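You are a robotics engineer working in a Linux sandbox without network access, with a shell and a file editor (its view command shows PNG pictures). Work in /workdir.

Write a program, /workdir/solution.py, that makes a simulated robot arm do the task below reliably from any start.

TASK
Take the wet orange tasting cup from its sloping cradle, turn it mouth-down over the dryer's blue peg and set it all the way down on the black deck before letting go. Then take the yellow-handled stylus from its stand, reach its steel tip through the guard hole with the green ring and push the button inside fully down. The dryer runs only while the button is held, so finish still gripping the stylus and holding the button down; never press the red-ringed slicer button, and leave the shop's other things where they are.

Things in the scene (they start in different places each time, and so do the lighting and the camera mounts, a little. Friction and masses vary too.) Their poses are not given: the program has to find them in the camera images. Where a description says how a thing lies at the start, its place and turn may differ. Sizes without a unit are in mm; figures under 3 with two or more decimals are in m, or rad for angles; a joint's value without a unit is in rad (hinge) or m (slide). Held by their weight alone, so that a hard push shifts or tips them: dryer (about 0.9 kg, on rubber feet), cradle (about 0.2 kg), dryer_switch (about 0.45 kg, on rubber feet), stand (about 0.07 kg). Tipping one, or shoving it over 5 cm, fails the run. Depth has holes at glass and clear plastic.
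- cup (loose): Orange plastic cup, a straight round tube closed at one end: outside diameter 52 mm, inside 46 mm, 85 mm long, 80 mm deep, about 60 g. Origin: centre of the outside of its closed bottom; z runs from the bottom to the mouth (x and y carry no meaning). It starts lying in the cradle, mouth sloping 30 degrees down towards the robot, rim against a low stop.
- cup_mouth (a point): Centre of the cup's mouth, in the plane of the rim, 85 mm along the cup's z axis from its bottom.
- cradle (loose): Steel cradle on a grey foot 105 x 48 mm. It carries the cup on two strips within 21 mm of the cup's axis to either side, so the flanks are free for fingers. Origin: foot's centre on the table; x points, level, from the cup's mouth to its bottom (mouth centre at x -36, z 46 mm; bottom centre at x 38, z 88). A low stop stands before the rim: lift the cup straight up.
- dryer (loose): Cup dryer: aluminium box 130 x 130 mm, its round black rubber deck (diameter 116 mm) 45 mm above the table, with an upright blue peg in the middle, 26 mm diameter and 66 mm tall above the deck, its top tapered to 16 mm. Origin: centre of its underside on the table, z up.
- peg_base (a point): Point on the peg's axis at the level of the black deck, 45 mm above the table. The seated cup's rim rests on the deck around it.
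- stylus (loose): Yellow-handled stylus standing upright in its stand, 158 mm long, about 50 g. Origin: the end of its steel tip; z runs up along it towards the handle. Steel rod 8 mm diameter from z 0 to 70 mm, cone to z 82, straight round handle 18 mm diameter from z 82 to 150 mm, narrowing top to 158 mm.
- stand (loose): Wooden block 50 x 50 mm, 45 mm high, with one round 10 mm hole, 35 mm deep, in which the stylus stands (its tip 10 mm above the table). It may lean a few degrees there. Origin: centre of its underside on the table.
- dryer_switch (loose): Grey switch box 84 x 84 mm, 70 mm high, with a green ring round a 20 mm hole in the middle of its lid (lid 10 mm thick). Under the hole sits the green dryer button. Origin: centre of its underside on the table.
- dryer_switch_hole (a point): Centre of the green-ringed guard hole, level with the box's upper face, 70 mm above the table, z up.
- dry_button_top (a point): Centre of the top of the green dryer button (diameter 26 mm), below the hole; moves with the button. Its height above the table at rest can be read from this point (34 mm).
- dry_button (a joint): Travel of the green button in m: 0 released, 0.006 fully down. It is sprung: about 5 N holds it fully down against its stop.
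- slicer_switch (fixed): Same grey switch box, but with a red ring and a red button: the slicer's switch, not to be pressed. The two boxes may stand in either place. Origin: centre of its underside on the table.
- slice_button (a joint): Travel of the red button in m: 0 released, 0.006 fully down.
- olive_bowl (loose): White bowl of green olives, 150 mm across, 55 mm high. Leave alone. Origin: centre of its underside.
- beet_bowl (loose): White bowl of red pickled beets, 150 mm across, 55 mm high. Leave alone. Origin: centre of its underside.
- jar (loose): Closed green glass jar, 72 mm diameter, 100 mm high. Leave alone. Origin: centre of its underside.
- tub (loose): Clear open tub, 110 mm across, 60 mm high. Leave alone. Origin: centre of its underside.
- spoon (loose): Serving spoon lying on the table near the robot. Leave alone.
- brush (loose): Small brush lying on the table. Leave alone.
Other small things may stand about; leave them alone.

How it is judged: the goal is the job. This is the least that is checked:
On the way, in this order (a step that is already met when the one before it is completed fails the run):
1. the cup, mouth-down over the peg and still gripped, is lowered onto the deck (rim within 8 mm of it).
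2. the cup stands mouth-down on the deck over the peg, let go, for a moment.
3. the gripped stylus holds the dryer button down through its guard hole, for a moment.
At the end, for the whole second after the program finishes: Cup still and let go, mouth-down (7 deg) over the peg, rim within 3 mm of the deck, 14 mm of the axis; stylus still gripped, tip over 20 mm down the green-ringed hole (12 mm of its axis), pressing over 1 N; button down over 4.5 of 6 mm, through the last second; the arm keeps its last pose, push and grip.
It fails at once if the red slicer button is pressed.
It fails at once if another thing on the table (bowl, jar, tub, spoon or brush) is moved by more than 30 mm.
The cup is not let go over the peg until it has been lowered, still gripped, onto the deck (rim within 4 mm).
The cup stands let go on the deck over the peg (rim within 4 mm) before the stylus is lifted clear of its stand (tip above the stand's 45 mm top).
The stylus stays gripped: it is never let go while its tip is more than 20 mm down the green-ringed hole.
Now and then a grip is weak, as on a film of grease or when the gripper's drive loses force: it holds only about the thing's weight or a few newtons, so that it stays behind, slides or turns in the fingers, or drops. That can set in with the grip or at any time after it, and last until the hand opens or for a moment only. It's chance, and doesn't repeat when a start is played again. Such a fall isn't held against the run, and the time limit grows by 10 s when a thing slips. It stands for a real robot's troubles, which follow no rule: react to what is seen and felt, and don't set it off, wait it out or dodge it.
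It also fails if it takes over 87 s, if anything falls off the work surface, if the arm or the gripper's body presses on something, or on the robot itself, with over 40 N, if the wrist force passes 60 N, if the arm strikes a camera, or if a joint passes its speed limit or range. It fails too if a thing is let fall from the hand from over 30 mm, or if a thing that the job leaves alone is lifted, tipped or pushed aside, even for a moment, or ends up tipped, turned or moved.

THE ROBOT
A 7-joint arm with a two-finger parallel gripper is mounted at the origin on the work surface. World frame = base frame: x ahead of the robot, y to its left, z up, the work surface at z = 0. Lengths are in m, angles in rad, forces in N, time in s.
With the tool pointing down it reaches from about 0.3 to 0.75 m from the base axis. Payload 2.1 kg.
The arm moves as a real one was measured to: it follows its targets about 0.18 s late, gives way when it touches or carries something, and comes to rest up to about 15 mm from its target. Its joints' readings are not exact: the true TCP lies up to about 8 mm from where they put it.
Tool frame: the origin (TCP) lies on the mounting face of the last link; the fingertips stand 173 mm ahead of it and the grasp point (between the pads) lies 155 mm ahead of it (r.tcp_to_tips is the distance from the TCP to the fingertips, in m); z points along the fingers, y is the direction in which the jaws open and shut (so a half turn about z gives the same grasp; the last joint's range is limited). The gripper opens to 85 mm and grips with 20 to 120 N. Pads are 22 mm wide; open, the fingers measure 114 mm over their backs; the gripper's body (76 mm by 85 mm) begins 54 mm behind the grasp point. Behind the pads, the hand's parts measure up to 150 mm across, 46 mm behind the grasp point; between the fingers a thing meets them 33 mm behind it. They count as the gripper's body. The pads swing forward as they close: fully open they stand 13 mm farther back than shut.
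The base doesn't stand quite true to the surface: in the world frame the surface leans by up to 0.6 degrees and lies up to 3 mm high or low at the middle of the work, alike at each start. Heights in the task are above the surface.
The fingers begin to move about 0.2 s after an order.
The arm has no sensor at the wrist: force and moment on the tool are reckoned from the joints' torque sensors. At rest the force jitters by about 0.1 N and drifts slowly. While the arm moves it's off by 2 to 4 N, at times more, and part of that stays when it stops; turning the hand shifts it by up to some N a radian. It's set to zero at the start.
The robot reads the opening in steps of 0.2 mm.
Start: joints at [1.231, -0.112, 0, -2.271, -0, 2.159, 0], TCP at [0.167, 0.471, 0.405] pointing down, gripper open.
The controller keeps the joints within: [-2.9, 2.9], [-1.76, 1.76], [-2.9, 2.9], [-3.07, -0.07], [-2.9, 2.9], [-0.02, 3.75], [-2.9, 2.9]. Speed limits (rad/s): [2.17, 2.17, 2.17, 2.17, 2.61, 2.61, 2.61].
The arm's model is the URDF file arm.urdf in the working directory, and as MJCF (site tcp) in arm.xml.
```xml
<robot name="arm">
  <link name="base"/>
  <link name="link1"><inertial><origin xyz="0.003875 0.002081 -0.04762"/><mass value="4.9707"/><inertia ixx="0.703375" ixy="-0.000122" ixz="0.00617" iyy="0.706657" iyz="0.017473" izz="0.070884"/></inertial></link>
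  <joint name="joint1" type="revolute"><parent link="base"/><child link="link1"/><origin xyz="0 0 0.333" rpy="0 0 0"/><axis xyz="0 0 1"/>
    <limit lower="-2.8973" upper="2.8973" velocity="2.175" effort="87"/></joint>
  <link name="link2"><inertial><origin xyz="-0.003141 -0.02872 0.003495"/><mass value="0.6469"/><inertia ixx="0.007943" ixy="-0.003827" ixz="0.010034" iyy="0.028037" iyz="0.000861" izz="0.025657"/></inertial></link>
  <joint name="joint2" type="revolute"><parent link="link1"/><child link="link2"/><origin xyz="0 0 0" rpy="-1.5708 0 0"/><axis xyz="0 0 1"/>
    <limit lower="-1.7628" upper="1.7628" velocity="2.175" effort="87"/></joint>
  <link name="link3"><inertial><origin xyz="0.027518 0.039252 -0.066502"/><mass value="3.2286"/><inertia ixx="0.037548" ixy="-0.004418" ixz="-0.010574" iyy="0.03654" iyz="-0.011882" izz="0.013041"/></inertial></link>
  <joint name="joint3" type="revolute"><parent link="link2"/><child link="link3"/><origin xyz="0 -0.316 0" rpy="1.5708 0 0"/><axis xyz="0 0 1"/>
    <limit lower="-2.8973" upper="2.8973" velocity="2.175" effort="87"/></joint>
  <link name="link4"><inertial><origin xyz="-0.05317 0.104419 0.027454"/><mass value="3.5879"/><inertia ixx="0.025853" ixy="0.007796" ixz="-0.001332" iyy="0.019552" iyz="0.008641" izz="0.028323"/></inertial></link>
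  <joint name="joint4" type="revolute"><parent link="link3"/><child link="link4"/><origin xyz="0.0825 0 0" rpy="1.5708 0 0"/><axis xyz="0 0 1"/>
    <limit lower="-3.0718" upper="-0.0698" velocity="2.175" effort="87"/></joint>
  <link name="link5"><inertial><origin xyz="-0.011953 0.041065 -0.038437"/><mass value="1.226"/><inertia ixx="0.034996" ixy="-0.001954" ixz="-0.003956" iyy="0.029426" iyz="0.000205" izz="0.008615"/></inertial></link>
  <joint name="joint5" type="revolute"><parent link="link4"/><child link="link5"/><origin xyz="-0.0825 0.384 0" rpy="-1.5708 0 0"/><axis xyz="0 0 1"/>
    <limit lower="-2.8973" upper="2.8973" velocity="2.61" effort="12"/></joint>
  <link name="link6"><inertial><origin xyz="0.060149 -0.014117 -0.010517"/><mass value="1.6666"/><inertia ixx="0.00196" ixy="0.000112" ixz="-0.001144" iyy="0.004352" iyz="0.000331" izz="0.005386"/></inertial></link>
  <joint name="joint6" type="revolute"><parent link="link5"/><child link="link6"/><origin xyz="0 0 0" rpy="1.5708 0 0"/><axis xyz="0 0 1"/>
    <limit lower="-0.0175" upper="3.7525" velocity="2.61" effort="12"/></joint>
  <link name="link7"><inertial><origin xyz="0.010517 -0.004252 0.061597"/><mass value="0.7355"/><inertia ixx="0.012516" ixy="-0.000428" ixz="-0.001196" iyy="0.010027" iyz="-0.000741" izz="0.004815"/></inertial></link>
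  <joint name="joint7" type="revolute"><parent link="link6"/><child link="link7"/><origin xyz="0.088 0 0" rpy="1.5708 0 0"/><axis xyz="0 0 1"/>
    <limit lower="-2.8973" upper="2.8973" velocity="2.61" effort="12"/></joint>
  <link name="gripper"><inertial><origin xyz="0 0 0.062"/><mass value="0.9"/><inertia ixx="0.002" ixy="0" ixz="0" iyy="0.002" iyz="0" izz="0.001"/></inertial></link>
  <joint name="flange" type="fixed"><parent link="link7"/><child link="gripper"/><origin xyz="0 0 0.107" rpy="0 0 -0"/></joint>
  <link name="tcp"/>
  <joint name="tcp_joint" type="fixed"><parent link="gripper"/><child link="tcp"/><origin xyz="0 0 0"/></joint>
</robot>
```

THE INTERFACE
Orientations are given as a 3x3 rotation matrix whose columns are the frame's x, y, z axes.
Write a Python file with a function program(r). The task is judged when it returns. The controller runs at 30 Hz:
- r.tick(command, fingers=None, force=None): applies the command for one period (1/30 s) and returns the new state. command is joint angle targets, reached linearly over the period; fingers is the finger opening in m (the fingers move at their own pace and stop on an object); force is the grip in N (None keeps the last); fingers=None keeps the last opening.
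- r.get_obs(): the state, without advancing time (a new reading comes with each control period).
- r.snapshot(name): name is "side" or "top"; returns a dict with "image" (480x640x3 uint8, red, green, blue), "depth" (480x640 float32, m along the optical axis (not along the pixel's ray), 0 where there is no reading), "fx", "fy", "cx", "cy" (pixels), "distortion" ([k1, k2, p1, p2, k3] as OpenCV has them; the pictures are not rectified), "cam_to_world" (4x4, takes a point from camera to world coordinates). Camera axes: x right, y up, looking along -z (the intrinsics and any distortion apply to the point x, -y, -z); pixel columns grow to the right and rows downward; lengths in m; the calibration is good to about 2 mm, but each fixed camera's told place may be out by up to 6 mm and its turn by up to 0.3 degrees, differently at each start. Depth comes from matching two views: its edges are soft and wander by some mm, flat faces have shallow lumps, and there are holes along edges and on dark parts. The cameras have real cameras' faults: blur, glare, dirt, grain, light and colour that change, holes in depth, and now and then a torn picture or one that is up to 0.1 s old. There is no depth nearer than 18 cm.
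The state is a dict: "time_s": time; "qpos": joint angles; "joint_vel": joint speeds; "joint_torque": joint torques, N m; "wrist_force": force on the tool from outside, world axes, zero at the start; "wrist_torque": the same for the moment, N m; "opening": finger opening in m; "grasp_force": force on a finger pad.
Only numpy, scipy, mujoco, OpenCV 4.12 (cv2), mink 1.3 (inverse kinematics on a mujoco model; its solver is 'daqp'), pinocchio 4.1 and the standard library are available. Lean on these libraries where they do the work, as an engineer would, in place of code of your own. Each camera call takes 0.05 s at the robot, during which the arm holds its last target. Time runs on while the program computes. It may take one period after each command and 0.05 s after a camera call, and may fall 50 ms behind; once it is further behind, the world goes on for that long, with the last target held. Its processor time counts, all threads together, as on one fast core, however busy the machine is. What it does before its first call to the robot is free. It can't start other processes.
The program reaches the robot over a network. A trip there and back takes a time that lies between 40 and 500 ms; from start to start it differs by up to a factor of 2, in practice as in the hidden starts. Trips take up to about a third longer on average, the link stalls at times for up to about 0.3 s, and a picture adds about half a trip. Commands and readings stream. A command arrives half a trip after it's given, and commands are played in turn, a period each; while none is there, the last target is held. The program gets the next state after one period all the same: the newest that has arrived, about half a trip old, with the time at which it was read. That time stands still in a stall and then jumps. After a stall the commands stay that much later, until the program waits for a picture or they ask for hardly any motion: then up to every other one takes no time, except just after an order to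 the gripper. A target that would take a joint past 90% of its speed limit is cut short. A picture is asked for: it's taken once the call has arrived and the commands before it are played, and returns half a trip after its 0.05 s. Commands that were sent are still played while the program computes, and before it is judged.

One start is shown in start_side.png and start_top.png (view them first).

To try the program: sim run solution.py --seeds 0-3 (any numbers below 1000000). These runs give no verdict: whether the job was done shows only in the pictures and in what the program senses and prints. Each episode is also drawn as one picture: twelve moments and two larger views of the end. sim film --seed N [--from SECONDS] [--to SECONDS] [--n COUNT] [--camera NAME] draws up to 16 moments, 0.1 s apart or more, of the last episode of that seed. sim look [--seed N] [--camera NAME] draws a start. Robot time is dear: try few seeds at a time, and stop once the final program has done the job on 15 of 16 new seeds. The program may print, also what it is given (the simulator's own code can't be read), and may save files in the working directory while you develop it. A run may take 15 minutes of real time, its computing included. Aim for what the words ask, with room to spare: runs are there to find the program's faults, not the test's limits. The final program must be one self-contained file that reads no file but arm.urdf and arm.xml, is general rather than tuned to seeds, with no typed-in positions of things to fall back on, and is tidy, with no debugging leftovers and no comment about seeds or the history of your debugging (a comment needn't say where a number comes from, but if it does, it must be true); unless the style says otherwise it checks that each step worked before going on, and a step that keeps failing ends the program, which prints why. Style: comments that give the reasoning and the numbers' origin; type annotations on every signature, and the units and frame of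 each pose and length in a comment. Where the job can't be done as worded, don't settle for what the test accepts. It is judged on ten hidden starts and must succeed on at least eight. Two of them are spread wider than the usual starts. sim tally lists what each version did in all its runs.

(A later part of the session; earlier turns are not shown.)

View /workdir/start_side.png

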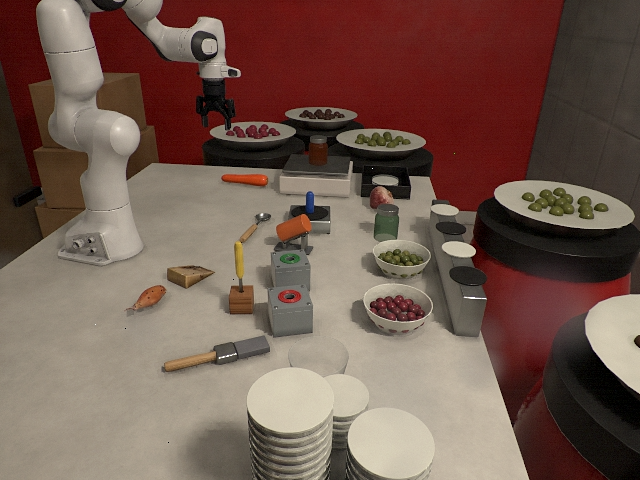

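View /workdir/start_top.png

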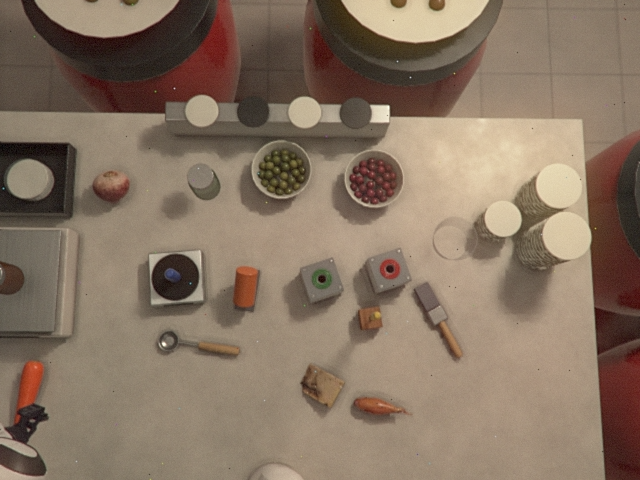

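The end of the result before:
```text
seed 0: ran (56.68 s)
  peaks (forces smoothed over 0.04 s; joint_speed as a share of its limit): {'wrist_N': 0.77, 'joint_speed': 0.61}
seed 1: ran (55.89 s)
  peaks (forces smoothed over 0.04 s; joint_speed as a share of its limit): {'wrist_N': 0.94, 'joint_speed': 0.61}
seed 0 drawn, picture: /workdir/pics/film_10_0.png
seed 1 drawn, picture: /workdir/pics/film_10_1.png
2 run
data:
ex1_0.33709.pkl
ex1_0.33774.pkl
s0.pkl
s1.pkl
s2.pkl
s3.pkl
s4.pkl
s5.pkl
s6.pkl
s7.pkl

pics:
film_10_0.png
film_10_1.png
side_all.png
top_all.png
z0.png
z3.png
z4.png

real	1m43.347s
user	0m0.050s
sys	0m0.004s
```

```bash
cd /workdir; python -c "import matplotlib; print(matplotlib.__version__)"; cat > dev/v3.py <<'E'
import sys; sys.path.insert(0,'dev')
from ex1 import *
import cv2
np.set_printoptions(precision=1,suppress=True,linewidth=200)
def proj(s,P):
    T=np.linalg.inv(s['cam_to_world']); X=(np.atleast_2d(P)@T[:3,:3].T+T[:3,3])*[1,-1,-1]
    K=np.array([[s['fx'],0,s['cx']],[0,s['fy'],s['cy']],[0,0,1]])
    return cv2.projectPoints(X,np.zeros(3),np.zeros(3),K,s['distortion'])[0][:,0]
for k,f in enumerate(('0.33774','0.33709')):
    log,snaps=pickle.load(open(f'data/ex1_{f}.pkl','rb'))
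    rows=[[],[],[],[]]
    for n,o,t,s in snaps[1:]:
        p,R=fk(o['qpos']); pc,_=fk(log[n-1][0]); print(n,(p-pc)*1e3,(o['qpos']-log[n-1][0])*1e3,o['wrist_force'],o['opening'])
        for j,c in enumerate((t,s)):
            u=proj(c,p+R[:,2]*.0184)[0]; c0=np.round(u).astype(int)-[30,35]
            im=cv2.resize(c['image'][c0[1]:c0[1]+60,c0[0]:c0[0]+60,::-1],None,fx=4,fy=4,interpolation=cv2.INTER_CUBIC)
            cv2.circle(im,tuple(((u-c0+.5)*4).astype(int)),2,(0,255,0),-1); rows[2*j].append(im)
            d=c['depth'][c0[1]:c0[1]+60,c0[0]:c0[0]+60]; T=c['cam_to_world']; d0=-(p-T[:3,3])@T[:3,2]
            z=cv2.applyColorMap(np.clip((d-d0+.1)/.2*255,0,255).astype(np.uint8),cv2.COLORMAP_TURBO); z[d==0]=0
            rows[2*j+1].append(cv2.resize(z,None,fx=4,fy=4,interpolation=cv2.INTER_NEAREST))
    cv2.imwrite(f'pics/g{k}.png',np.vstack([np.hstack(r) for r in rows]))
    if k==0:
        for i in range(snaps[7][0],len(log),5):
            print(i,round(log[i][1]['time_s'],2),(fk(log[i][0])[0]-[.5,-.15,.24])*1e3,(fk(log[i][1]['qpos'])[0]-[.5,-.15,.24])*1e3,(log[i][1]['qpos']-log[i][0])*1e3,log[i][1]['wrist_force'])
E
python dev/v3.py
```

View /workdir/pics/g0.png

View /workdir/pics/g1.png

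View /workdir/pics/film_10_0.png

```text
105 [-6.2 -3.8  1.8] [ 16.1 -22.9 -19.1 -18.   -2.3  -7.1 -16.2] [ 5.3 -3.5 -0.9] 0.0
195 [ 2.2 -1.7  0.6] [ 21.   -9.7 -16.    9.   24.1 -33.3 -23.8] [ 2.4 -2.8  4.8] 0.0
231 [ 2.3 -2.1  0.6] [ 21.   -9.9 -16.2   8.8  25.5 -33.3 -29.8] [ 2.3 -3.   4.8] 0.084943
321 [-7.7 -2.6 -1.9] [ 13.5 -28.8 -22.  -20.4 -31.2 -27.   32.7] [ 2.4 -3.3  6. ] 0.0
426 [-5.1  1.3 -2.6] [ 20.7  -7.8 -15.3 -17.4  27.8   7.2 -32.4] [ 4.3 -7.1  4.5] 0.0
516 [-3.4  3.6  0.9] [ 20.6 -22.4 -15.9 -27.4  -0.6  18.7  29.9] [ 6.5 -5.9 -0.2] 0.0
552 [-3.4  3.6  1. ] [ 20.6 -22.4 -15.9 -27.3  -0.6  18.6  29.9] [ 6.6 -5.8 -0.1] 0.084943
1482 [-3.  -5.2  1.2] [-15.8 -23.6  14.6 -29.  -21.2  22.  -10.2] [ 4.4 -7.2 -2.1] 0.084943
552 23.67 [ 0.  0. -0.] [-3.4  3.6  1. ] [ 20.7 -22.5 -15.9 -27.4  -0.6  18.6  29.9] [ 6.5 -5.9 -0.3]
557 23.81 [ 1.  0. -0.] [-3.4  3.6  1. ] [ 20.5 -25.1 -16.3 -30.5  -0.6  19.2  29.4] [ 6.5 -5.8 -0.1]
562 24.0 [ 2.6 -0.  -0. ] [-3.4  3.6  1. ] [ 19.9 -29.7 -16.5 -36.   -0.6  20.1  28.5] [ 6.5 -5.9 -0.2]
567 24.06 [ 3. -0. -0.] [-3.4  3.6  1. ] [ 19.6 -30.7 -16.4 -37.2  -0.6  20.3  28.3] [ 6.6 -6.  -0.4]
572 24.33 [ 3. -0. -0.] [-2.   3.7  1.4] [ 19.5 -27.9 -15.6 -33.   -0.6  19.6  28.3] [ 7.  -6.5  0. ]
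577 24.5 [ 3. -0. -0.] [-1.3  3.6  1.3] [ 19.5 -25.4 -15.3 -30.4  -0.6  19.2  28.3] [ 6.6 -6.5  0. ]
582 24.67 [ 3. -0. -0.] [-0.9  3.5  1.1] [ 19.5 -24.  -15.3 -29.   -0.6  19.   28.3] [ 6.5 -6.1  0.2]
587 24.83 [ 3. -0. -0.] [-0.8  3.4  1.1] [ 19.5 -23.6 -15.3 -28.5  -0.6  18.8  28.3] [ 6.3 -6.   0.3]
592 24.99 [ 3.1 -0.  -0. ] [-0.8  3.4  1.2] [ 19.5 -23.8 -15.2 -28.6  -0.6  18.8  28.2] [ 6.3 -6.1  0.2]
597 25.18 [ 4.3 -0.  -0. ] [-0.8  3.4  1.2] [ 18.9 -27.2 -15.4 -32.7  -0.6  19.5  27.6] [ 6.4 -6.2  0.2]
602 25.33 [ 5.8 -0.  -0. ] [-0.7  3.4  1.2] [ 18.2 -31.3 -15.4 -37.6  -0.6  20.3  26.8] [ 6.3 -6.   0.1]
607 25.49 [ 6. -0. -0.] [-0.1  3.4  1.3] [ 18.  -30.5 -15.  -36.4  -0.6  20.2  26.7] [ 6.5 -6.   0.4]
612 25.67 [ 6. -0. -0.] [1.2 3.3 1.4] [ 18.  -26.9 -14.4 -31.9  -0.6  19.6  26.7] [ 6.6 -6.3  0.6]
617 25.82 [ 6. -0. -0.] [1.9 3.2 1.2] [ 18.  -24.3 -14.3 -29.4  -0.6  19.2  26.7] [ 6.3 -6.3  0.9]
622 26.0 [ 6. -0. -0.] [2.1 3.1 1.1] [ 18.  -23.5 -14.3 -28.6  -0.6  19.   26.7] [ 6.3 -6.3  1.1]
627 26.17 [ 6. -0. -0.] [2.1 3.1 1.2] [ 18.  -23.5 -14.3 -28.4  -0.6  18.8  26.7] [ 6.2 -6.3  1.3]
632 26.34 [ 6.8 -0.  -0. ] [2.1 3.1 1.2] [ 17.6 -25.7 -14.3 -31.   -0.6  19.2  26.2] [ 6.3 -6.4  1. ]
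637 26.51 [13.9 -0.  -0. ] [2.1 3.1 1.2] [ 15.  -45.1 -15.5 -54.7  -0.6  23.5  22.5] [ 6.3 -6.4  1.1]
642 26.67 [19.7 -0.   0. ] [2.6 3.1 1.3] [ 12.1 -60.4 -15.4 -73.3  -0.6  27.1  19.4] [ 5.9 -6.4  0.8]
647 26.84 [20. -0.  0.] [6.9 3.  2.1] [ 11.6 -51.2 -12.9 -60.6  -0.6  25.3  19.3] [ 6.1 -7.4  0.9]
652 26.92 [20. -0.  0.] [9.8 2.8 2.3] [ 11.6 -43.5 -11.7 -51.1  -0.6  23.9  19.3] [ 5.9 -7.4  0.5]
657 27.16 [20. -0.  0.] [15.2  2.   1. ] [ 11.6 -25.  -10.2 -31.6  -0.6  20.8  19.3] [ 6.5 -6.8 -0.1]
662 27.34 [20. -0.  0.] [15.8  1.9  0.8] [ 11.6 -22.4 -10.2 -28.9  -0.6  19.7  19.3] [ 6.6 -6.4 -0.3]
667 27.51 [20. -0.  0.] [15.9  1.9  1. ] [ 11.6 -22.4 -10.2 -28.2  -0.6  19.1  19.3] [ 6.7 -6.2 -0.1]
672 27.68 [19.6 -0.   0. ] [15.9  1.8  1. ] [ 11.1 -21.4  -9.6 -26.9  -0.6  18.7  19.5] [ 6.6 -6.3 -0.2]
677 27.84 [18. -0.  0.] [15.9  1.8  1. ] [ 11.4 -16.8  -8.9 -21.1  -0.6  17.6  20.3] [ 6.5 -6.4 -0.2]
682 28.01 [17.  0.  0.] [15.9  1.9  1. ] [ 11.7 -14.2  -8.8 -17.9  -0.6  16.7  20.8] [ 6.4 -6.6 -0.1]
687 28.16 [17.  0.  0.] [15.7  1.9  0.9] [ 11.7 -14.2  -8.8 -17.9  -0.6  16.1  20.8] [ 6.5 -6.3 -0.1]
692 28.33 [17.  0.  0.] [15.5  2.   0.9] [ 11.7 -14.2  -8.8 -17.9  -0.6  15.5  20.8] [ 6.6 -6.4 -0.2]
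697 28.42 [17.  0.  0.] [15.5  2.   0.9] [ 11.7 -14.2  -8.8 -17.9  -0.6  15.4  20.8] [ 6.4 -6.3 -0. ]
702 28.42 [17.  0.  0.] [15.5  2.   0.9] [ 11.7 -14.2  -8.8 -17.9  -0.6  15.4  20.8] [ 6.4 -6.3 -0. ]
707 28.83 [17.  0.  0.] [15.5  2.   0.9] [ 11.7 -14.2  -8.8 -17.9  -0.6  15.4  20.8] [ 6.7 -6.3 -0.2]
712 29.01 [13.4  0.   0. ] [15.5  2.   0.9] [12.9 -4.4 -8.2 -5.8 -0.6 13.1 22.7] [ 6.7 -6.2 -0.2]
717 29.18 [ 3.6  0.  -0. ] [15.5  2.   0.9] [16.8 22.7 -6.8 27.1 -0.5  7.2 27.9] [ 6.6 -6.4 -0.1]
722 29.33 [ 0.  0. -0.] [15.1  2.1  0.7] [19.3 32.5 -7.4 38.9 -0.5  3.7 29.9] [ 6.7 -6.4 -0.1]
727 29.5 [ 0.  0. -0.] [13.4  1.4  0.1] [17.2 32.1 -7.4 37.8 -0.5 -0.  29.9] [ 6.9 -6.5 -0.4]
732 29.67 [ 0.  0. -0.] [10.6  0.4 -0.7] [14.1 27.9 -7.4 30.9 -0.5 -0.2 29.9] [ 6.6 -6.5 -1.3]
737 29.83 [ 0.  0. -0.] [ 9.5  0.5 -0.5] [13.5 24.5 -7.4 27.5 -0.5 -0.2 29.9] [ 6.6 -5.9 -1.2]
742 30.0 [ 0.  0. -0.] [ 9.3  0.5 -0.3] [13.5 23.5 -7.4 26.7 -0.5 -0.2 29.9] [ 6.6 -5.9 -1.1]
747 30.15 [ 0.  0. -0.] [ 9.2  0.6 -0.3] [13.7 23.4 -7.6 26.6 -0.5 -0.2 29.9] [ 6.6 -6.  -0.9]
752 30.34 [ 0.  1. -0.] [ 9.2  0.6 -0.4] [13.4 24.2 -9.  27.4 -0.6 -0.3 28.2] [ 6.7 -5.9 -0.9]
757 30.51 [-0.   2.6 -0. ] [ 9.2  0.6 -0.4] [ 11.4  25.6 -10.   29.1  -0.7  -0.6  25.1] [ 6.6 -5.9 -1.1]
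762 30.67 [-0.  3. -0.] [ 9.2  0.6 -0.4] [10.4 25.9 -9.8 29.4 -0.6 -0.6 24.4] [ 6.7 -5.9 -0.9]
767 30.83 [-0.  3. -0.] [ 9.   0.6 -0.5] [10.4 25.6 -9.8 28.9 -0.6 -0.6 24.4] [ 6.9 -5.9 -0.7]
772 31.01 [-0.  3. -0.] [ 8.7  0.8 -0.5] [10.4 24.6 -9.5 27.7 -0.6 -0.6 24.4] [ 6.8 -6.1 -0.8]
777 31.17 [-0.  3. -0.] [ 8.5  1.1 -0.4] [10.4 24.  -9.2 27.1 -0.6 -0.6 24.4] [ 6.7 -6.2 -0.6]
782 31.33 [-0.  3. -0.] [ 8.5  1.1 -0.4] [10.4 23.8 -9.2 26.9 -0.6 -0.6 24.4] [ 6.9 -6.1 -0.6]
787 31.51 [-0.   3.1 -0. ] [ 8.5  1.1 -0.4] [10.1 23.8 -9.  26.9 -0.6 -0.6 24.3] [ 6.8 -6.1 -0.6]
792 31.67 [-0.   4.3 -0. ] [ 8.5  1.1 -0.4] [ 8.4 24.8 -9.5 28.1 -0.7 -0.8 22. ] [ 6.8 -6.2 -0.7]
797 31.82 [-0.   5.8 -0. ] [ 8.5  1.1 -0.4] [ 5.9 26.  -9.8 29.5 -0.7 -1.1 19.2] [ 6.9 -6.2 -0.5]
802 32.0 [-0.  6. -0.] [ 8.4  1.7 -0.5] [ 5.1 25.7 -8.3 29.1 -0.7 -1.1 18.9] [ 7.  -6.1 -0.7]
807 32.15 [-0.  6. -0.] [ 8.4  2.5 -0.5] [ 5.1 25.  -6.9 28.3 -0.7 -1.1 18.9] [ 7.  -6.2 -0.4]
812 32.33 [-0.  6. -0.] [ 8.3  2.9 -0.4] [ 5.1 24.4 -6.2 27.6 -0.7 -1.1 18.9] [ 6.7 -6.1 -0.4]
817 32.49 [-0.  6. -0.] [ 8.2  3.2 -0.4] [ 5.1 23.9 -5.9 27.1 -0.7 -1.1 18.9] [ 6.8 -6.  -0.6]
822 32.67 [-0.  6. -0.] [ 8.1  3.2 -0.4] [ 5.1 23.8 -5.8 27.  -0.7 -1.1 18.9] [ 6.9 -6.2 -0.6]
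827 32.84 [-0.   6.8 -0. ] [ 8.1  3.2 -0.4] [ 3.9 24.5 -6.1 27.8 -0.7 -1.2 17.4] [ 6.8 -6.1 -0.5]
832 33.0 [-0.  13.9 -0. ] [ 8.1  3.2 -0.4] [ -5.   29.9 -10.2  34.2  -0.9  -2.3   4.5] [ 6.7 -6.2 -0.3]
837 33.17 [-0.  19.7 -0. ] [ 8.1  3.6 -0.5] [-15.3  34.  -10.1  39.   -1.   -3.1  -6.4] [ 6.9 -6.5 -0.3]
842 33.33 [-0. 20. -0.] [ 8.1  7.2 -0.6] [-15.4  31.9  -4.   36.2  -0.9  -3.1  -6.9] [ 7.4 -6.2 -0.4]
847 33.48 [-0. 20. -0.] [ 8.1 13.4 -0.5] [-7.2 27.4 -0.7 31.2 -0.9 -3.1 -6.9] [ 6.6 -5.2 -0.5]
852 33.67 [-0. 20. -0.] [ 7.7 16.1 -0.2] [-2.5 24.  -0.7 27.9 -0.9 -3.1 -6.9] [ 6.5 -5.5 -1.1]
857 33.83 [-0. 20. -0.] [ 7.6 16.2 -0.2] [-2.5 23.5 -0.7 27.4 -0.9 -3.1 -6.9] [ 6.5 -5.5 -1.1]
862 33.99 [-0. 20. -0.] [ 7.5 16.2 -0.2] [-2.5 23.5 -0.6 27.2 -0.9 -3.1 -6.9] [ 6.4 -5.8 -1. ]
867 34.17 [-0.  19.6 -0. ] [ 7.5 16.2 -0.3] [-4.3 23.3  1.8 26.9 -0.8 -3.  -6.4] [ 6.3 -5.8 -1.1]
872 34.32 [-0. 18. -0.] [ 7.5 16.2 -0.3] [-3.5 22.   4.2 25.4 -0.6 -2.8 -3.3] [ 6.4 -5.8 -1.1]
877 34.5 [ 0. 17. -0.] [ 7.5 16.2 -0.3] [-2.3 21.3  4.7 24.6 -0.6 -2.7 -1.6] [ 6.3 -5.8 -0.8]
882 34.67 [ 0. 17. -0.] [ 7.5 16.2 -0.3] [-2.2 21.3  4.6 24.6 -0.6 -2.7 -1.6] [ 6.5 -5.7 -0.8]
887 34.84 [ 0. 17. -0.] [ 7.5 16.2 -0.3] [-2.2 21.3  4.6 24.6 -0.6 -2.7 -1.6] [ 6.4 -5.7 -1. ]
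892 35.0 [ 0. 17. -0.] [ 7.5 16.2 -0.3] [-2.2 21.3  4.6 24.6 -0.6 -2.7 -1.6] [ 6.4 -5.7 -0.9]
897 35.17 [ 0. 17. -0.] [ 7.5 16.2 -0.3] [-2.2 21.3  4.6 24.6 -0.6 -2.7 -1.6] [ 6.3 -5.7 -1. ]
902 35.33 [ 0. 17. -0.] [ 7.5 16.2 -0.3] [-2.2 21.3  4.6 24.6 -0.6 -2.7 -1.6] [ 6.3 -5.7 -0.9]
907 35.5 [ 0.  13.4 -0. ] [ 7.5 16.2 -0.3] [ 2.  18.7  7.1 21.4 -0.4 -2.2  5. ] [ 6.4 -5.8 -0.8]
912 35.67 [ 0.   3.6 -0. ] [ 7.5 16.2 -0.3] [15.3 10.9 11.9 12.3 -0.2 -0.7 23.1] [ 6.4 -5.8 -0.8]
917 35.84 [ 0.  0. -0.] [ 7.1 14.8 -0.3] [24.1  8.   7.   8.8 -0.4 -0.2 29.7] [ 5.6 -5.6 -0.6]
922 36.01 [ 0.  0. -0.] [ 5.4  8.4 -0.3] [17.9  8.   0.6  8.8 -0.4 -0.2 29.7] [ 5.7 -5.9  1.1]
927 36.17 [ 0.  0. -0.] [ 3.8  3.  -0.3] [ 8.5  8.  -0.9  8.8 -0.4 -0.2 29.2] [ 6.9 -6.3  1.3]
932 36.33 [ 0.  0. -0.] [ 3.6  2.4 -0.3] [ 7.3  8.  -0.9  8.8 -0.4 -0.2 29.2] [ 7.  -5.8  0.8]
937 36.51 [ 0.  0. -0.] [ 3.6  2.4 -0.3] [ 7.3  8.  -0.9  8.8 -0.4 -0.2 29.2] [ 6.8 -5.9  0.8]
942 36.67 [0. 0. 0.] [ 3.6  2.4 -0.3] [ 8.1  8.  -1.7  8.8 -0.4 -0.1 29.3] [ 6.8 -5.8  0.7]
947 36.84 [0. 0. 1.] [ 3.6  2.4 -0.3] [10.7  9.2 -4.3  7.5 -0.5  2.2 29.4] [ 6.8 -5.8  0.8]
952 36.99 [0.  0.  2.6] [ 3.6  2.4 -0.3] [11.9 11.1 -5.5  5.2 -0.6  6.5 29.4] [ 6.9 -5.7  0.8]
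957 37.17 [0. 0. 3.] [ 3.6  2.4 -0.3] [12.4 11.5 -5.9  4.7 -0.6  7.4 29.4] [ 6.9 -5.7  0.9]
962 37.33 [0. 0. 3.] [ 3.6  2.4 -0.2] [12.4 11.5 -5.9  4.7 -0.6  7.4 29.4] [ 6.8 -5.8  0.8]
967 37.51 [0. 0. 3.] [ 3.7  2.4 -0. ] [12.4 11.1 -5.9  4.7 -0.6  7.4 29.4] [ 7.  -6.   0.9]
972 37.67 [0. 0. 3.] [3.7 2.3 0.1] [12.4 10.9 -5.9  4.7 -0.6  7.4 29.4] [ 7.  -6.1  0.9]
977 37.83 [0. 0. 3.] [3.7 2.3 0.1] [12.4 10.9 -5.9  4.7 -0.6  7.4 29.4] [ 7.  -6.1  0.7]
982 38.01 [0.  0.  3.1] [3.7 2.3 0.1] [12.5 10.9 -6.1  4.7 -0.6  7.6 29.4] [ 7.  -6.1  0.9]
987 38.17 [0.  0.  4.3] [3.7 2.3 0.1] [12.8 12.4 -6.3  2.9 -0.6 10.7 29.4] [ 7.  -6.2  0.9]
992 38.33 [0.  0.  5.8] [3.7 2.3 0.1] [12.9 14.1 -6.4  0.9 -0.6 14.5 29.4] [ 7.1 -6.1  1. ]
997 38.5 [0. 0. 6.] [3.8 2.3 0.6] [12.9 13.3 -6.4  0.6 -0.6 15.  29.4] [ 7.1 -6.1  0.8]
1002 38.66 [0. 0. 6.] [4.  2.3 1.9] [12.9 11.  -6.4  0.6 -0.6 14.9 29.4] [ 6.7 -5.9  0.5]
1007 38.83 [0. 0. 6.] [4.  2.3 2.7] [12.9  9.3 -6.4  0.6 -0.6 14.4 29.4] [ 7.  -6.2  0.5]
1012 38.98 [0. 0. 6.] [4.  2.3 2.8] [12.9  9.1 -6.4  0.6 -0.6 14.4 29.4] [ 7.2 -6.1  0.3]
1017 39.17 [0. 0. 6.] [4.  2.3 2.8] [12.9  9.1 -6.4  0.6 -0.6 14.3 29.4] [ 7.  -6.   0.3]
1022 39.33 [0.  0.  6.8] [4.  2.3 2.8] [12.9 10.1 -6.5 -0.5 -0.6 16.4 29.4] [ 7.  -6.   0.4]
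1027 39.5 [ 0.   0.  13.9] [4.  2.3 2.8] [ 12.9  17.9  -6.5 -10.5  -0.6  34.2  29.4] [ 6.9 -6.   0.4]
1032 39.67 [ 0.   0.  19.7] [3.8 2.3 3. ] [ 13.   23.6  -6.5 -19.1  -0.6  48.1  29.4] [ 6.9 -6.2  0.4]
1037 39.84 [ 0.  0. 20.] [2.7 2.7 6.7] [ 13.   16.7  -6.5 -17.6  -0.6  38.8  29.4] [ 6.9 -5.3  0.3]
1042 40.01 [ 0.  0. 20.] [ 2.2  2.8 13.8] [ 13.    6.   -6.5 -11.3  -0.6  23.7  29.4] [ 7.1 -5.7 -0.1]
1047 40.17 [ 0.  0. 20.] [ 1.9  2.9 16.7] [13.   1.  -6.5 -9.7 -0.6 18.6 29.4] [ 6.7 -5.5 -0.6]
1052 40.33 [ 0.  0. 20.] [ 1.7  2.9 16.7] [13.   0.9 -6.5 -9.7 -0.6 18.1 29.4] [ 6.7 -5.8 -0.9]
1057 40.49 [ 0.  0. 20.] [ 1.7  2.9 16.7] [13.   0.9 -6.5 -9.7 -0.6 18.  29.4] [ 6.6 -5.6 -0.8]
1062 40.67 [ 0.   0.  19.6] [ 1.7  2.9 16.7] [13.   0.5 -6.5 -9.2 -0.6 17.  29.4] [ 6.6 -5.5 -0.8]
1067 40.84 [ 0.  0. 18.] [ 1.7  2.9 16.7] [13.  -1.3 -6.5 -6.7 -0.6 12.8 29.4] [ 6.4 -5.5 -0.7]
1072 41.01 [-0.  0. 17.] [ 1.7  2.9 16.7] [13.  -2.3 -6.5 -5.3 -0.6 10.4 29.4] [ 6.4 -5.5 -0.7]
1077 41.17 [-0.  0. 17.] [ 1.7  2.9 16.7] [13.  -2.3 -6.5 -5.3 -0.6 10.4 29.4] [ 6.5 -5.4 -0.7]
1082 41.34 [-0.  0. 17.] [ 1.7  2.9 16.7] [13.  -2.3 -6.5 -5.3 -0.6 10.4 29.4] [ 6.5 -5.5 -0.8]
1087 41.5 [-0.  0. 17.] [ 1.7  2.9 16.7] [13.  -2.3 -6.5 -5.3 -0.6 10.4 29.4] [ 6.5 -5.5 -0.8]
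1092 41.67 [-0.  0. 17.] [ 1.7  2.9 16.7] [13.  -2.3 -6.5 -5.3 -0.6 10.4 29.4] [ 6.5 -5.6 -0.7]
1097 41.83 [-0.  0. 17.] [ 1.7  2.9 16.7] [13.  -2.3 -6.5 -5.3 -0.6 10.4 29.4] [ 6.6 -5.5 -0.7]
1102 42.0 [-0.   0.  13.4] [ 1.7  2.9 16.7] [13.  -6.1 -6.5 -0.1 -0.6  1.4 29.4] [ 6.6 -5.4 -0.6]
1107 42.17 [-0.   0.   3.6] [ 1.7  2.9 16.7] [ 13.  -17.2  -6.5  13.7  -0.6 -23.5  29.4] [ 6.6 -5.5 -0.8]
1112 42.34 [-0.  0.  0.] [ 1.7  2.9 16.5] [ 13.  -21.1  -6.5  18.5  -0.6 -32.5  29.4] [ 6.5 -5.6 -0.3]
1117 42.5 [-0.  0.  0.] [ 0.8  3.2 12.8] [ 13.  -15.1  -6.5  17.1  -0.6 -32.   29.4] [ 6.7 -6.   0.1]
1122 42.67 [-0.  0.  0.] [0.4 3.3 6.8] [ 13.   -5.3  -6.5  13.8  -0.6 -25.3  29.4] [ 6.9 -5.9 -0.5]
1127 42.83 [-0.  0.  0.] [0.6 3.2 5. ] [ 13.   -1.6  -6.5  13.6  -0.6 -23.   29.4] [ 7.2 -5.8 -0.3]
1132 43.0 [-0.  0.  0.] [0.7 3.2 5. ] [ 13.   -1.6  -6.5  13.6  -0.6 -22.8  29.4] [ 7.  -5.8 -0.1]
1137 43.17 [-0.  0.  0.] [0.7 3.2 5. ] [ 13.   -1.6  -6.5  13.6  -0.6 -22.7  29.4] [ 7.1 -5.8 -0.1]
1142 43.33 [-0.   0.   1.5] [0.7 3.2 5. ] [ 13.    0.2  -6.5  11.6  -0.6 -18.8  29.4] [ 7.1 -5.6 -0. ]
1147 43.51 [-0.   0.   7.8] [0.7 3.2 5. ] [13.   7.4 -6.5  2.9 -0.6 -3.  29.4] [ 6.9 -5.6 -0.2]
1152 43.67 [-0.   0.  19.5] [0.7 3.2 5. ] [ 13.   20.1  -6.5 -13.9  -0.6  26.5  29.4] [ 6.9 -5.7 -0.1]
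1157 43.83 [-0.  0. 35.] [0.8 3.2 5.2] [ 13.   34.9  -6.5 -37.8  -0.6  65.6  29.4] [ 7.1 -5.7 -0.5]
1162 44.0 [-0.   0.  51.5] [ 1.9  2.9 10.8] [ 13.   41.1  -6.5 -61.2  -0.6 102.9  29.4] [ 7.1 -7.  -1. ]
1167 44.17 [-0.   0.  65.8] [ 2.3  2.8 24.1] [ 13.   35.3  -6.5 -71.2  -0.6 112.5  29.4] [ 6.6 -6.5 -1. ]
1172 44.34 [-0.   0.  75.4] [ 1.8  2.9 35.6] [ 13.   28.4  -6.5 -73.6  -0.6 108.7  29.4] [ 4.9 -6.5 -2.2]
1177 44.5 [-0.   0.  79.5] [ 1.8  2.9 49.7] [ 13.   18.6  -6.5 -58.4  -0.6  83.8  29.4] [ 5.8 -6.5 -2. ]
1182 44.67 [ 0. -0. 80.] [ 1.8  2.9 64. ] [ 13.    6.9  -6.5 -35.6  -0.6  50.7  29.4] [ 5.1 -6.  -0.3]
1187 44.83 [ 0. -0. 80.] [ 1.7  2.9 72.9] [ 13.    0.3  -6.5 -20.1  -0.6  29.3  29.4] [ 4.9 -6.4 -0.7]
1192 45.0 [ 0. -0. 80.] [ 1.8  2.9 76.3] [ 13.   -1.   -6.5 -12.7  -0.6  20.   29.4] [ 5.7 -6.7 -1.1]
1197 45.17 [ 0. -0. 80.] [ 1.7  2.9 76.4] [ 13.   -1.   -6.5 -12.2  -0.6  18.8  29.4] [ 5.6 -7.  -1.6]
1202 45.34 [ 0. -0. 80.] [ 1.7  2.9 76.4] [ 13.   -1.   -6.5 -12.2  -0.6  18.6  29.4] [ 5.6 -6.9 -1.5]
1207 45.49 [ 0. -0. 80.] [ 1.6  2.9 76.4] [ 13.   -1.   -6.5 -12.2  -0.6  18.6  29.4] [ 5.8 -7.1 -1.5]
1212 45.67 [ 0. -0. 80.] [ 1.6  2.9 76.4] [ 13.   -1.   -6.5 -12.2  -0.6  18.6  29.4] [ 5.6 -7.  -1.4]
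1217 45.82 [-0.  0. 80.] [ 1.6  2.9 76.4] [ 13.   -1.   -6.5 -12.1  -0.6  18.5  29.4] [ 5.6 -6.9 -1.5]
1222 46.0 [ 0.  -0.  79.7] [ 1.6  2.9 76.4] [ 13.   -1.2  -6.5 -11.7  -0.6  17.9  29.4] [ 5.6 -6.9 -1.6]
1227 46.15 [ 0.  -0.  79.2] [ 1.6  2.9 76.4] [ 13.   -1.5  -6.5 -10.6  -0.6  16.5  29.4] [ 5.6 -6.9 -1.5]
1232 46.34 [ 0.  -0.  78.2] [ 1.6  2.9 76.4] [13.  -2.  -6.5 -8.8 -0.6 14.2 29.4] [ 5.5 -6.9 -1.6]
1237 46.51 [ 0.  -0.  76.8] [ 1.6  2.9 76.4] [13.  -2.9 -6.5 -6.1 -0.6 10.6 29.4] [ 5.7 -7.  -1.5]
1242 46.67 [ 0.  -0.  74.9] [ 1.6  2.9 76.4] [13.  -4.  -6.5 -2.5 -0.6  5.9 29.4] [ 5.7 -7.  -1.4]
1247 46.83 [ 0.  -0.  72.5] [ 1.6  2.9 76.4] [13.  -5.5 -6.5  2.  -0.6 -0.2 29.4] [ 5.6 -7.  -1.4]
1252 47.0 [ 0.  -0.  69.6] [ 1.6  2.9 76.4] [13.  -7.4 -6.5  7.5 -0.6 -7.5 29.4] [ 5.7 -6.9 -1.5]
1257 47.17 [ 0.  -0.  66.2] [ 1.6  2.9 76.4] [ 13.   -9.6  -6.5  13.8  -0.6 -16.1  29.4] [ 5.7 -7.  -1.3]
1262 47.34 [ 0.  -0.  62.4] [ 1.6  2.9 75.5] [ 13.  -10.7  -6.5  20.7  -0.6 -25.7  29.4] [ 5.4 -7.  -0.9]
1267 47.51 [ 0.  -0.  58.2] [ 1.2  3.1 72.9] [ 13.   -9.9  -6.5  27.1  -0.6 -36.3  29.4] [ 5.8 -7.3 -1. ]
1272 47.67 [ 0.  -0.  53.7] [ 0.4  3.3 69.5] [ 13.   -9.5  -6.5  31.6  -0.6 -46.1  29.4] [ 5.8 -7.6 -0.9]
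1277 47.83 [ 0.  -0.  48.9] [ 0.3  3.3 65.4] [ 13.   -9.8  -6.5  33.6  -0.6 -49.7  29.4] [ 5.5 -7.3 -0.7]
1282 48.0 [ 0. -0. 44.] [ 0.4  3.3 60.9] [ 13.  -10.3  -6.5  34.3  -0.6 -51.2  29.4] [ 6.5 -7.  -0.9]
1287 48.17 [ 0. -0. 39.] [ 0.5  3.3 56.2] [ 13.  -10.9  -6.5  34.4  -0.6 -52.   29.4] [ 5.5 -7.5 -0.9]
1292 48.33 [ 0. -0. 34.] [ 0.5  3.3 51.3] [ 13.  -11.5  -6.5  34.1  -0.6 -52.3  29.4] [ 5.5 -7.8 -0.2]
1297 48.5 [ 0.  -0.  29.2] [ 0.5  3.3 46.3] [ 13.  -11.9  -6.5  33.4  -0.6 -52.1  29.4] [ 6.  -7.4 -0.1]
1302 48.67 [ 0.  -0.  24.5] [ 0.6  3.3 41.3] [ 13.  -12.2  -6.5  32.4  -0.6 -51.4  29.4] [ 5.9 -6.6 -0.3]
1307 48.83 [ 0.  -0.  20.1] [ 0.6  3.3 36.4] [ 13.  -12.2  -6.5  31.1  -0.6 -50.2  29.4] [ 6.3 -6.   0.4]
1312 48.99 [ 0. -0. 16.] [ 0.6  3.3 31.9] [ 13.  -12.3  -6.5  30.   -0.6 -49.1  29.4] [ 6.4 -5.5 -0. ]
1317 49.16 [ 0.  -0.  12.3] [ 0.6  3.2 27.4] [ 13.  -11.9  -6.5  28.4  -0.6 -47.1  29.4] [ 5.4 -5.7  0.6]
1322 49.34 [ 0.  -0.   9.1] [ 0.6  3.2 22.8] [ 13.  -10.8  -6.5  26.   -0.6 -43.7  29.4] [ 6.  -5.7  0.8]
1327 49.51 [ 0.  -0.   6.4] [ 0.6  3.2 19.1] [ 13.  -10.1  -6.5  24.2  -0.6 -41.1  29.4] [ 6. -6.  0.]
1332 49.67 [ 0.  -0.   4.2] [ 0.7  3.2 15.8] [ 13.   -9.1  -6.5  22.4  -0.6 -38.4  29.4] [ 6.5 -5.8 -0.6]
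1337 49.83 [ 0.  -0.   2.5] [ 0.7  3.2 13.3] [ 13.   -8.4  -6.5  21.1  -0.6 -36.3  29.4] [ 6.4 -6.1  0.2]
1342 50.01 [ 0.  -0.   1.3] [ 0.7  3.2 10.8] [ 13.   -7.   -6.5  19.1  -0.6 -32.9  29.4] [ 6.4 -6.6  0.2]
1347 50.17 [ 0.  -0.   0.6] [0.7 3.2 9.1] [ 13.   -6.1  -6.5  17.7  -0.6 -30.6  29.4] [ 6.8 -6.5 -0.2]
1352 50.33 [-0.   0.   0.2] [0.7 3.2 7.8] [ 13.   -5.2  -6.5  16.4  -0.6 -28.3  29.4] [ 6.9 -6.6  0.1]
1357 50.5 [-0.  0.  0.] [0.7 3.2 6.9] [ 13.   -4.4  -6.5  15.3  -0.6 -26.5  29.4] [ 6.7 -6.5  0. ]
1362 50.66 [-0.  0.  0.] [0.7 3.2 6.5] [ 13.   -4.   -6.5  14.7  -0.6 -25.3  29.4] [ 7.  -6.3 -0.2]
1367 50.73 [-0.  0.  0.] [0.6 3.2 6.4] [ 13.   -3.9  -6.5  14.5  -0.6 -25.   29.4] [ 6.8 -6.5 -0.2]
1372 51.0 [-0.  0.  0.] [0.6 3.2 6.3] [ 13.   -3.9  -6.5  14.3  -0.6 -24.7  29.4] [ 6.8 -6.5 -0.2]
1377 51.16 [-0.  0.  0.] [0.6 3.2 6.3] [ 13.   -3.9  -6.5  14.3  -0.6 -24.7  29.4] [ 6.8 -6.5 -0.2]
1382 51.34 [-0.  0.  0.] [0.7 3.2 6.3] [ 13.   -3.9  -6.5  14.3  -0.6 -24.7  29.4] [ 6.9 -6.4 -0.3]
1387 51.5 [-0.  0.  0.] [0.7 3.2 6.3] [ 13.   -3.9  -6.5  14.3  -0.6 -24.7  29.4] [ 6.8 -6.5 -0.3]
1392 51.67 [-0.  0. -0.] [0.7 3.2 6.3] [ 13.   -3.9  -6.5  14.3  -0.6 -24.7  29.4] [ 6.9 -6.4 -0.3]
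1397 51.84 [-0.   1.7 -0.3] [0.6 3.2 6.3] [ 11.   -4.3  -7.9  14.2   0.1 -22.9  25.6] [ 6.7 -6.5 -0.4]
1402 52.01 [-0.   9.2 -1.8] [0.6 3.2 6.3] [  1.   -6.2 -12.7  13.8   3.  -15.    9.2] [ 6.9 -6.6 -0.3]
1407 52.17 [-0.  24.4 -4.9] [0.5 3.3 6.1] [-21.4 -11.3 -20.3  11.1   8.1   1.5 -23.7] [ 6.8 -6.9 -0.5]
1412 52.33 [-0.  47.  -9.4] [0.6 6.4 4.8] [-57.5 -20.7 -23.4   3.1  13.1  26.8 -71.3] [ 6.6 -7.3 -1.1]
1417 52.5 [ -0.   75.3 -15.1] [ 1.8 17.7  1.5] [ -93.7  -34.9  -21.3  -12.4   15.5   56.8 -124.6] [ 6.4 -8.1 -0.9]
1422 52.65 [ -0.  106.2 -21.2] [ 1.8 37.  -3. ] [-122.6  -54.4  -16.3  -33.8   13.2   78.3 -155.3] [ 7.2 -8.  -2. ]
1427 52.84 [  0.  136.5 -27.3] [ -0.3  70.4 -10.6] [-127.8  -74.5   -5.3  -61.5    6.4   87.4 -150.1] [ 7.3 -6.7 -1.7]
1432 53.01 [  0.  162.8 -32.6] [ -4.  101.9 -18.4] [-124.9  -92.1    4.5  -88.9   -3.2   93.7 -134.8] [ 5.9 -5.3 -1.6]
1437 53.17 [  0.  182.7 -36.5] [ -6.  131.6 -24.6] [-109.4  -95.2   12.6  -97.7  -12.7   87.2 -108.5] [ 5.6 -6.  -0.6]
1442 53.33 [  0.  194.7 -38.9] [ -6.2 154.8 -29.4] [-91.  -85.7  20.  -90.9 -19.9  74.5 -81. ] [ 6.6 -5.7 -1.5]
1447 53.51 [  0.  199.5 -39.9] [ -5.6 177.  -34.4] [-61.8 -60.8  27.4 -68.2 -23.5  52.6 -45. ] [ 5.7 -5.3 -1.3]
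1452 53.67 [  0. 200. -40.] [ -4.9 189.5 -37.5] [-41.6 -40.4  31.1 -48.6 -24.3  36.8 -22. ] [ 5.1 -6.2 -3.2]
1457 53.84 [  0. 200. -40.] [ -3.9 195.3 -39.1] [-23.8 -27.4  24.1 -35.3 -22.5  27.  -11.3] [ 4.2 -7.1 -3.1]
1462 54.0 [  0. 200. -40.] [ -3.3 195.5 -39.2] [-17.3 -23.8  17.7 -30.6 -21.5  23.7 -10.2] [ 4.4 -7.4 -3.1]
1467 54.17 [  0. 200. -40.] [ -3.  194.7 -38.9] [-16.4 -23.6  15.2 -29.3 -21.3  22.3 -10.2] [ 4.4 -7.5 -2.3]
1472 54.33 [  0. 200. -40.] [ -3.  194.6 -38.8] [-16.1 -23.6  14.7 -29.  -21.2  22.  -10.2] [ 4.4 -7.3 -2.4]
1477 54.5 [  0. 200. -40.] [ -3.  194.7 -38.8] [-15.9 -23.6  14.7 -29.  -21.2  22.  -10.2] [ 4.6 -7.  -2.3]
105 [-6.2 -3.8  1.8] [ 16.1 -22.8 -19.1 -18.   -2.3  -7.1 -16.1] [-4.8  1.4  0. ] 0.0
195 [ 2.2 -1.7  0.6] [ 21.   -9.7 -16.    9.   24.1 -33.3 -23.8] [-5.7  0.4 -2.8] 0.0
231 [ 2.3 -2.1  0.7] [ 21.   -9.9 -16.2   8.8  25.5 -33.3 -29.8] [-6.   0.4 -2.5] 0.084943
321 [-7.7 -2.6 -1.9] [ 13.5 -28.8 -22.  -20.4 -31.2 -27.   32.7] [-5.3 -2.4 -3.8] 0.0
426 [-5.1  1.2 -2.6] [ 20.7  -7.8 -15.3 -17.4  27.8   7.1 -32.4] [-10.7   1.9  -2.5] 0.0
516 [-3.4  3.6  0.9] [ 20.6 -22.4 -15.9 -27.4  -0.6  18.7  29.9] [-6.4 -1.2 -0.8] 0.0
552 [-3.4  3.6  1. ] [ 20.6 -22.4 -15.9 -27.3  -0.6  18.6  29.9] [-6.2 -1.3 -0.5] 0.084943
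1482 [-3.  -5.2  1.2] [-15.8 -23.6  14.6 -29.  -21.2  22.  -10.2] [-5.5  1.4  1.6] 0.084943
Traceback (most recent call last):
  File "<string>", line 1, in <module>
    import matplotlib; print(matplotlib.__version__)
    ^^^^^^^^^^^^^^^^^
ModuleNotFoundError: No module named 'matplotlib'
```

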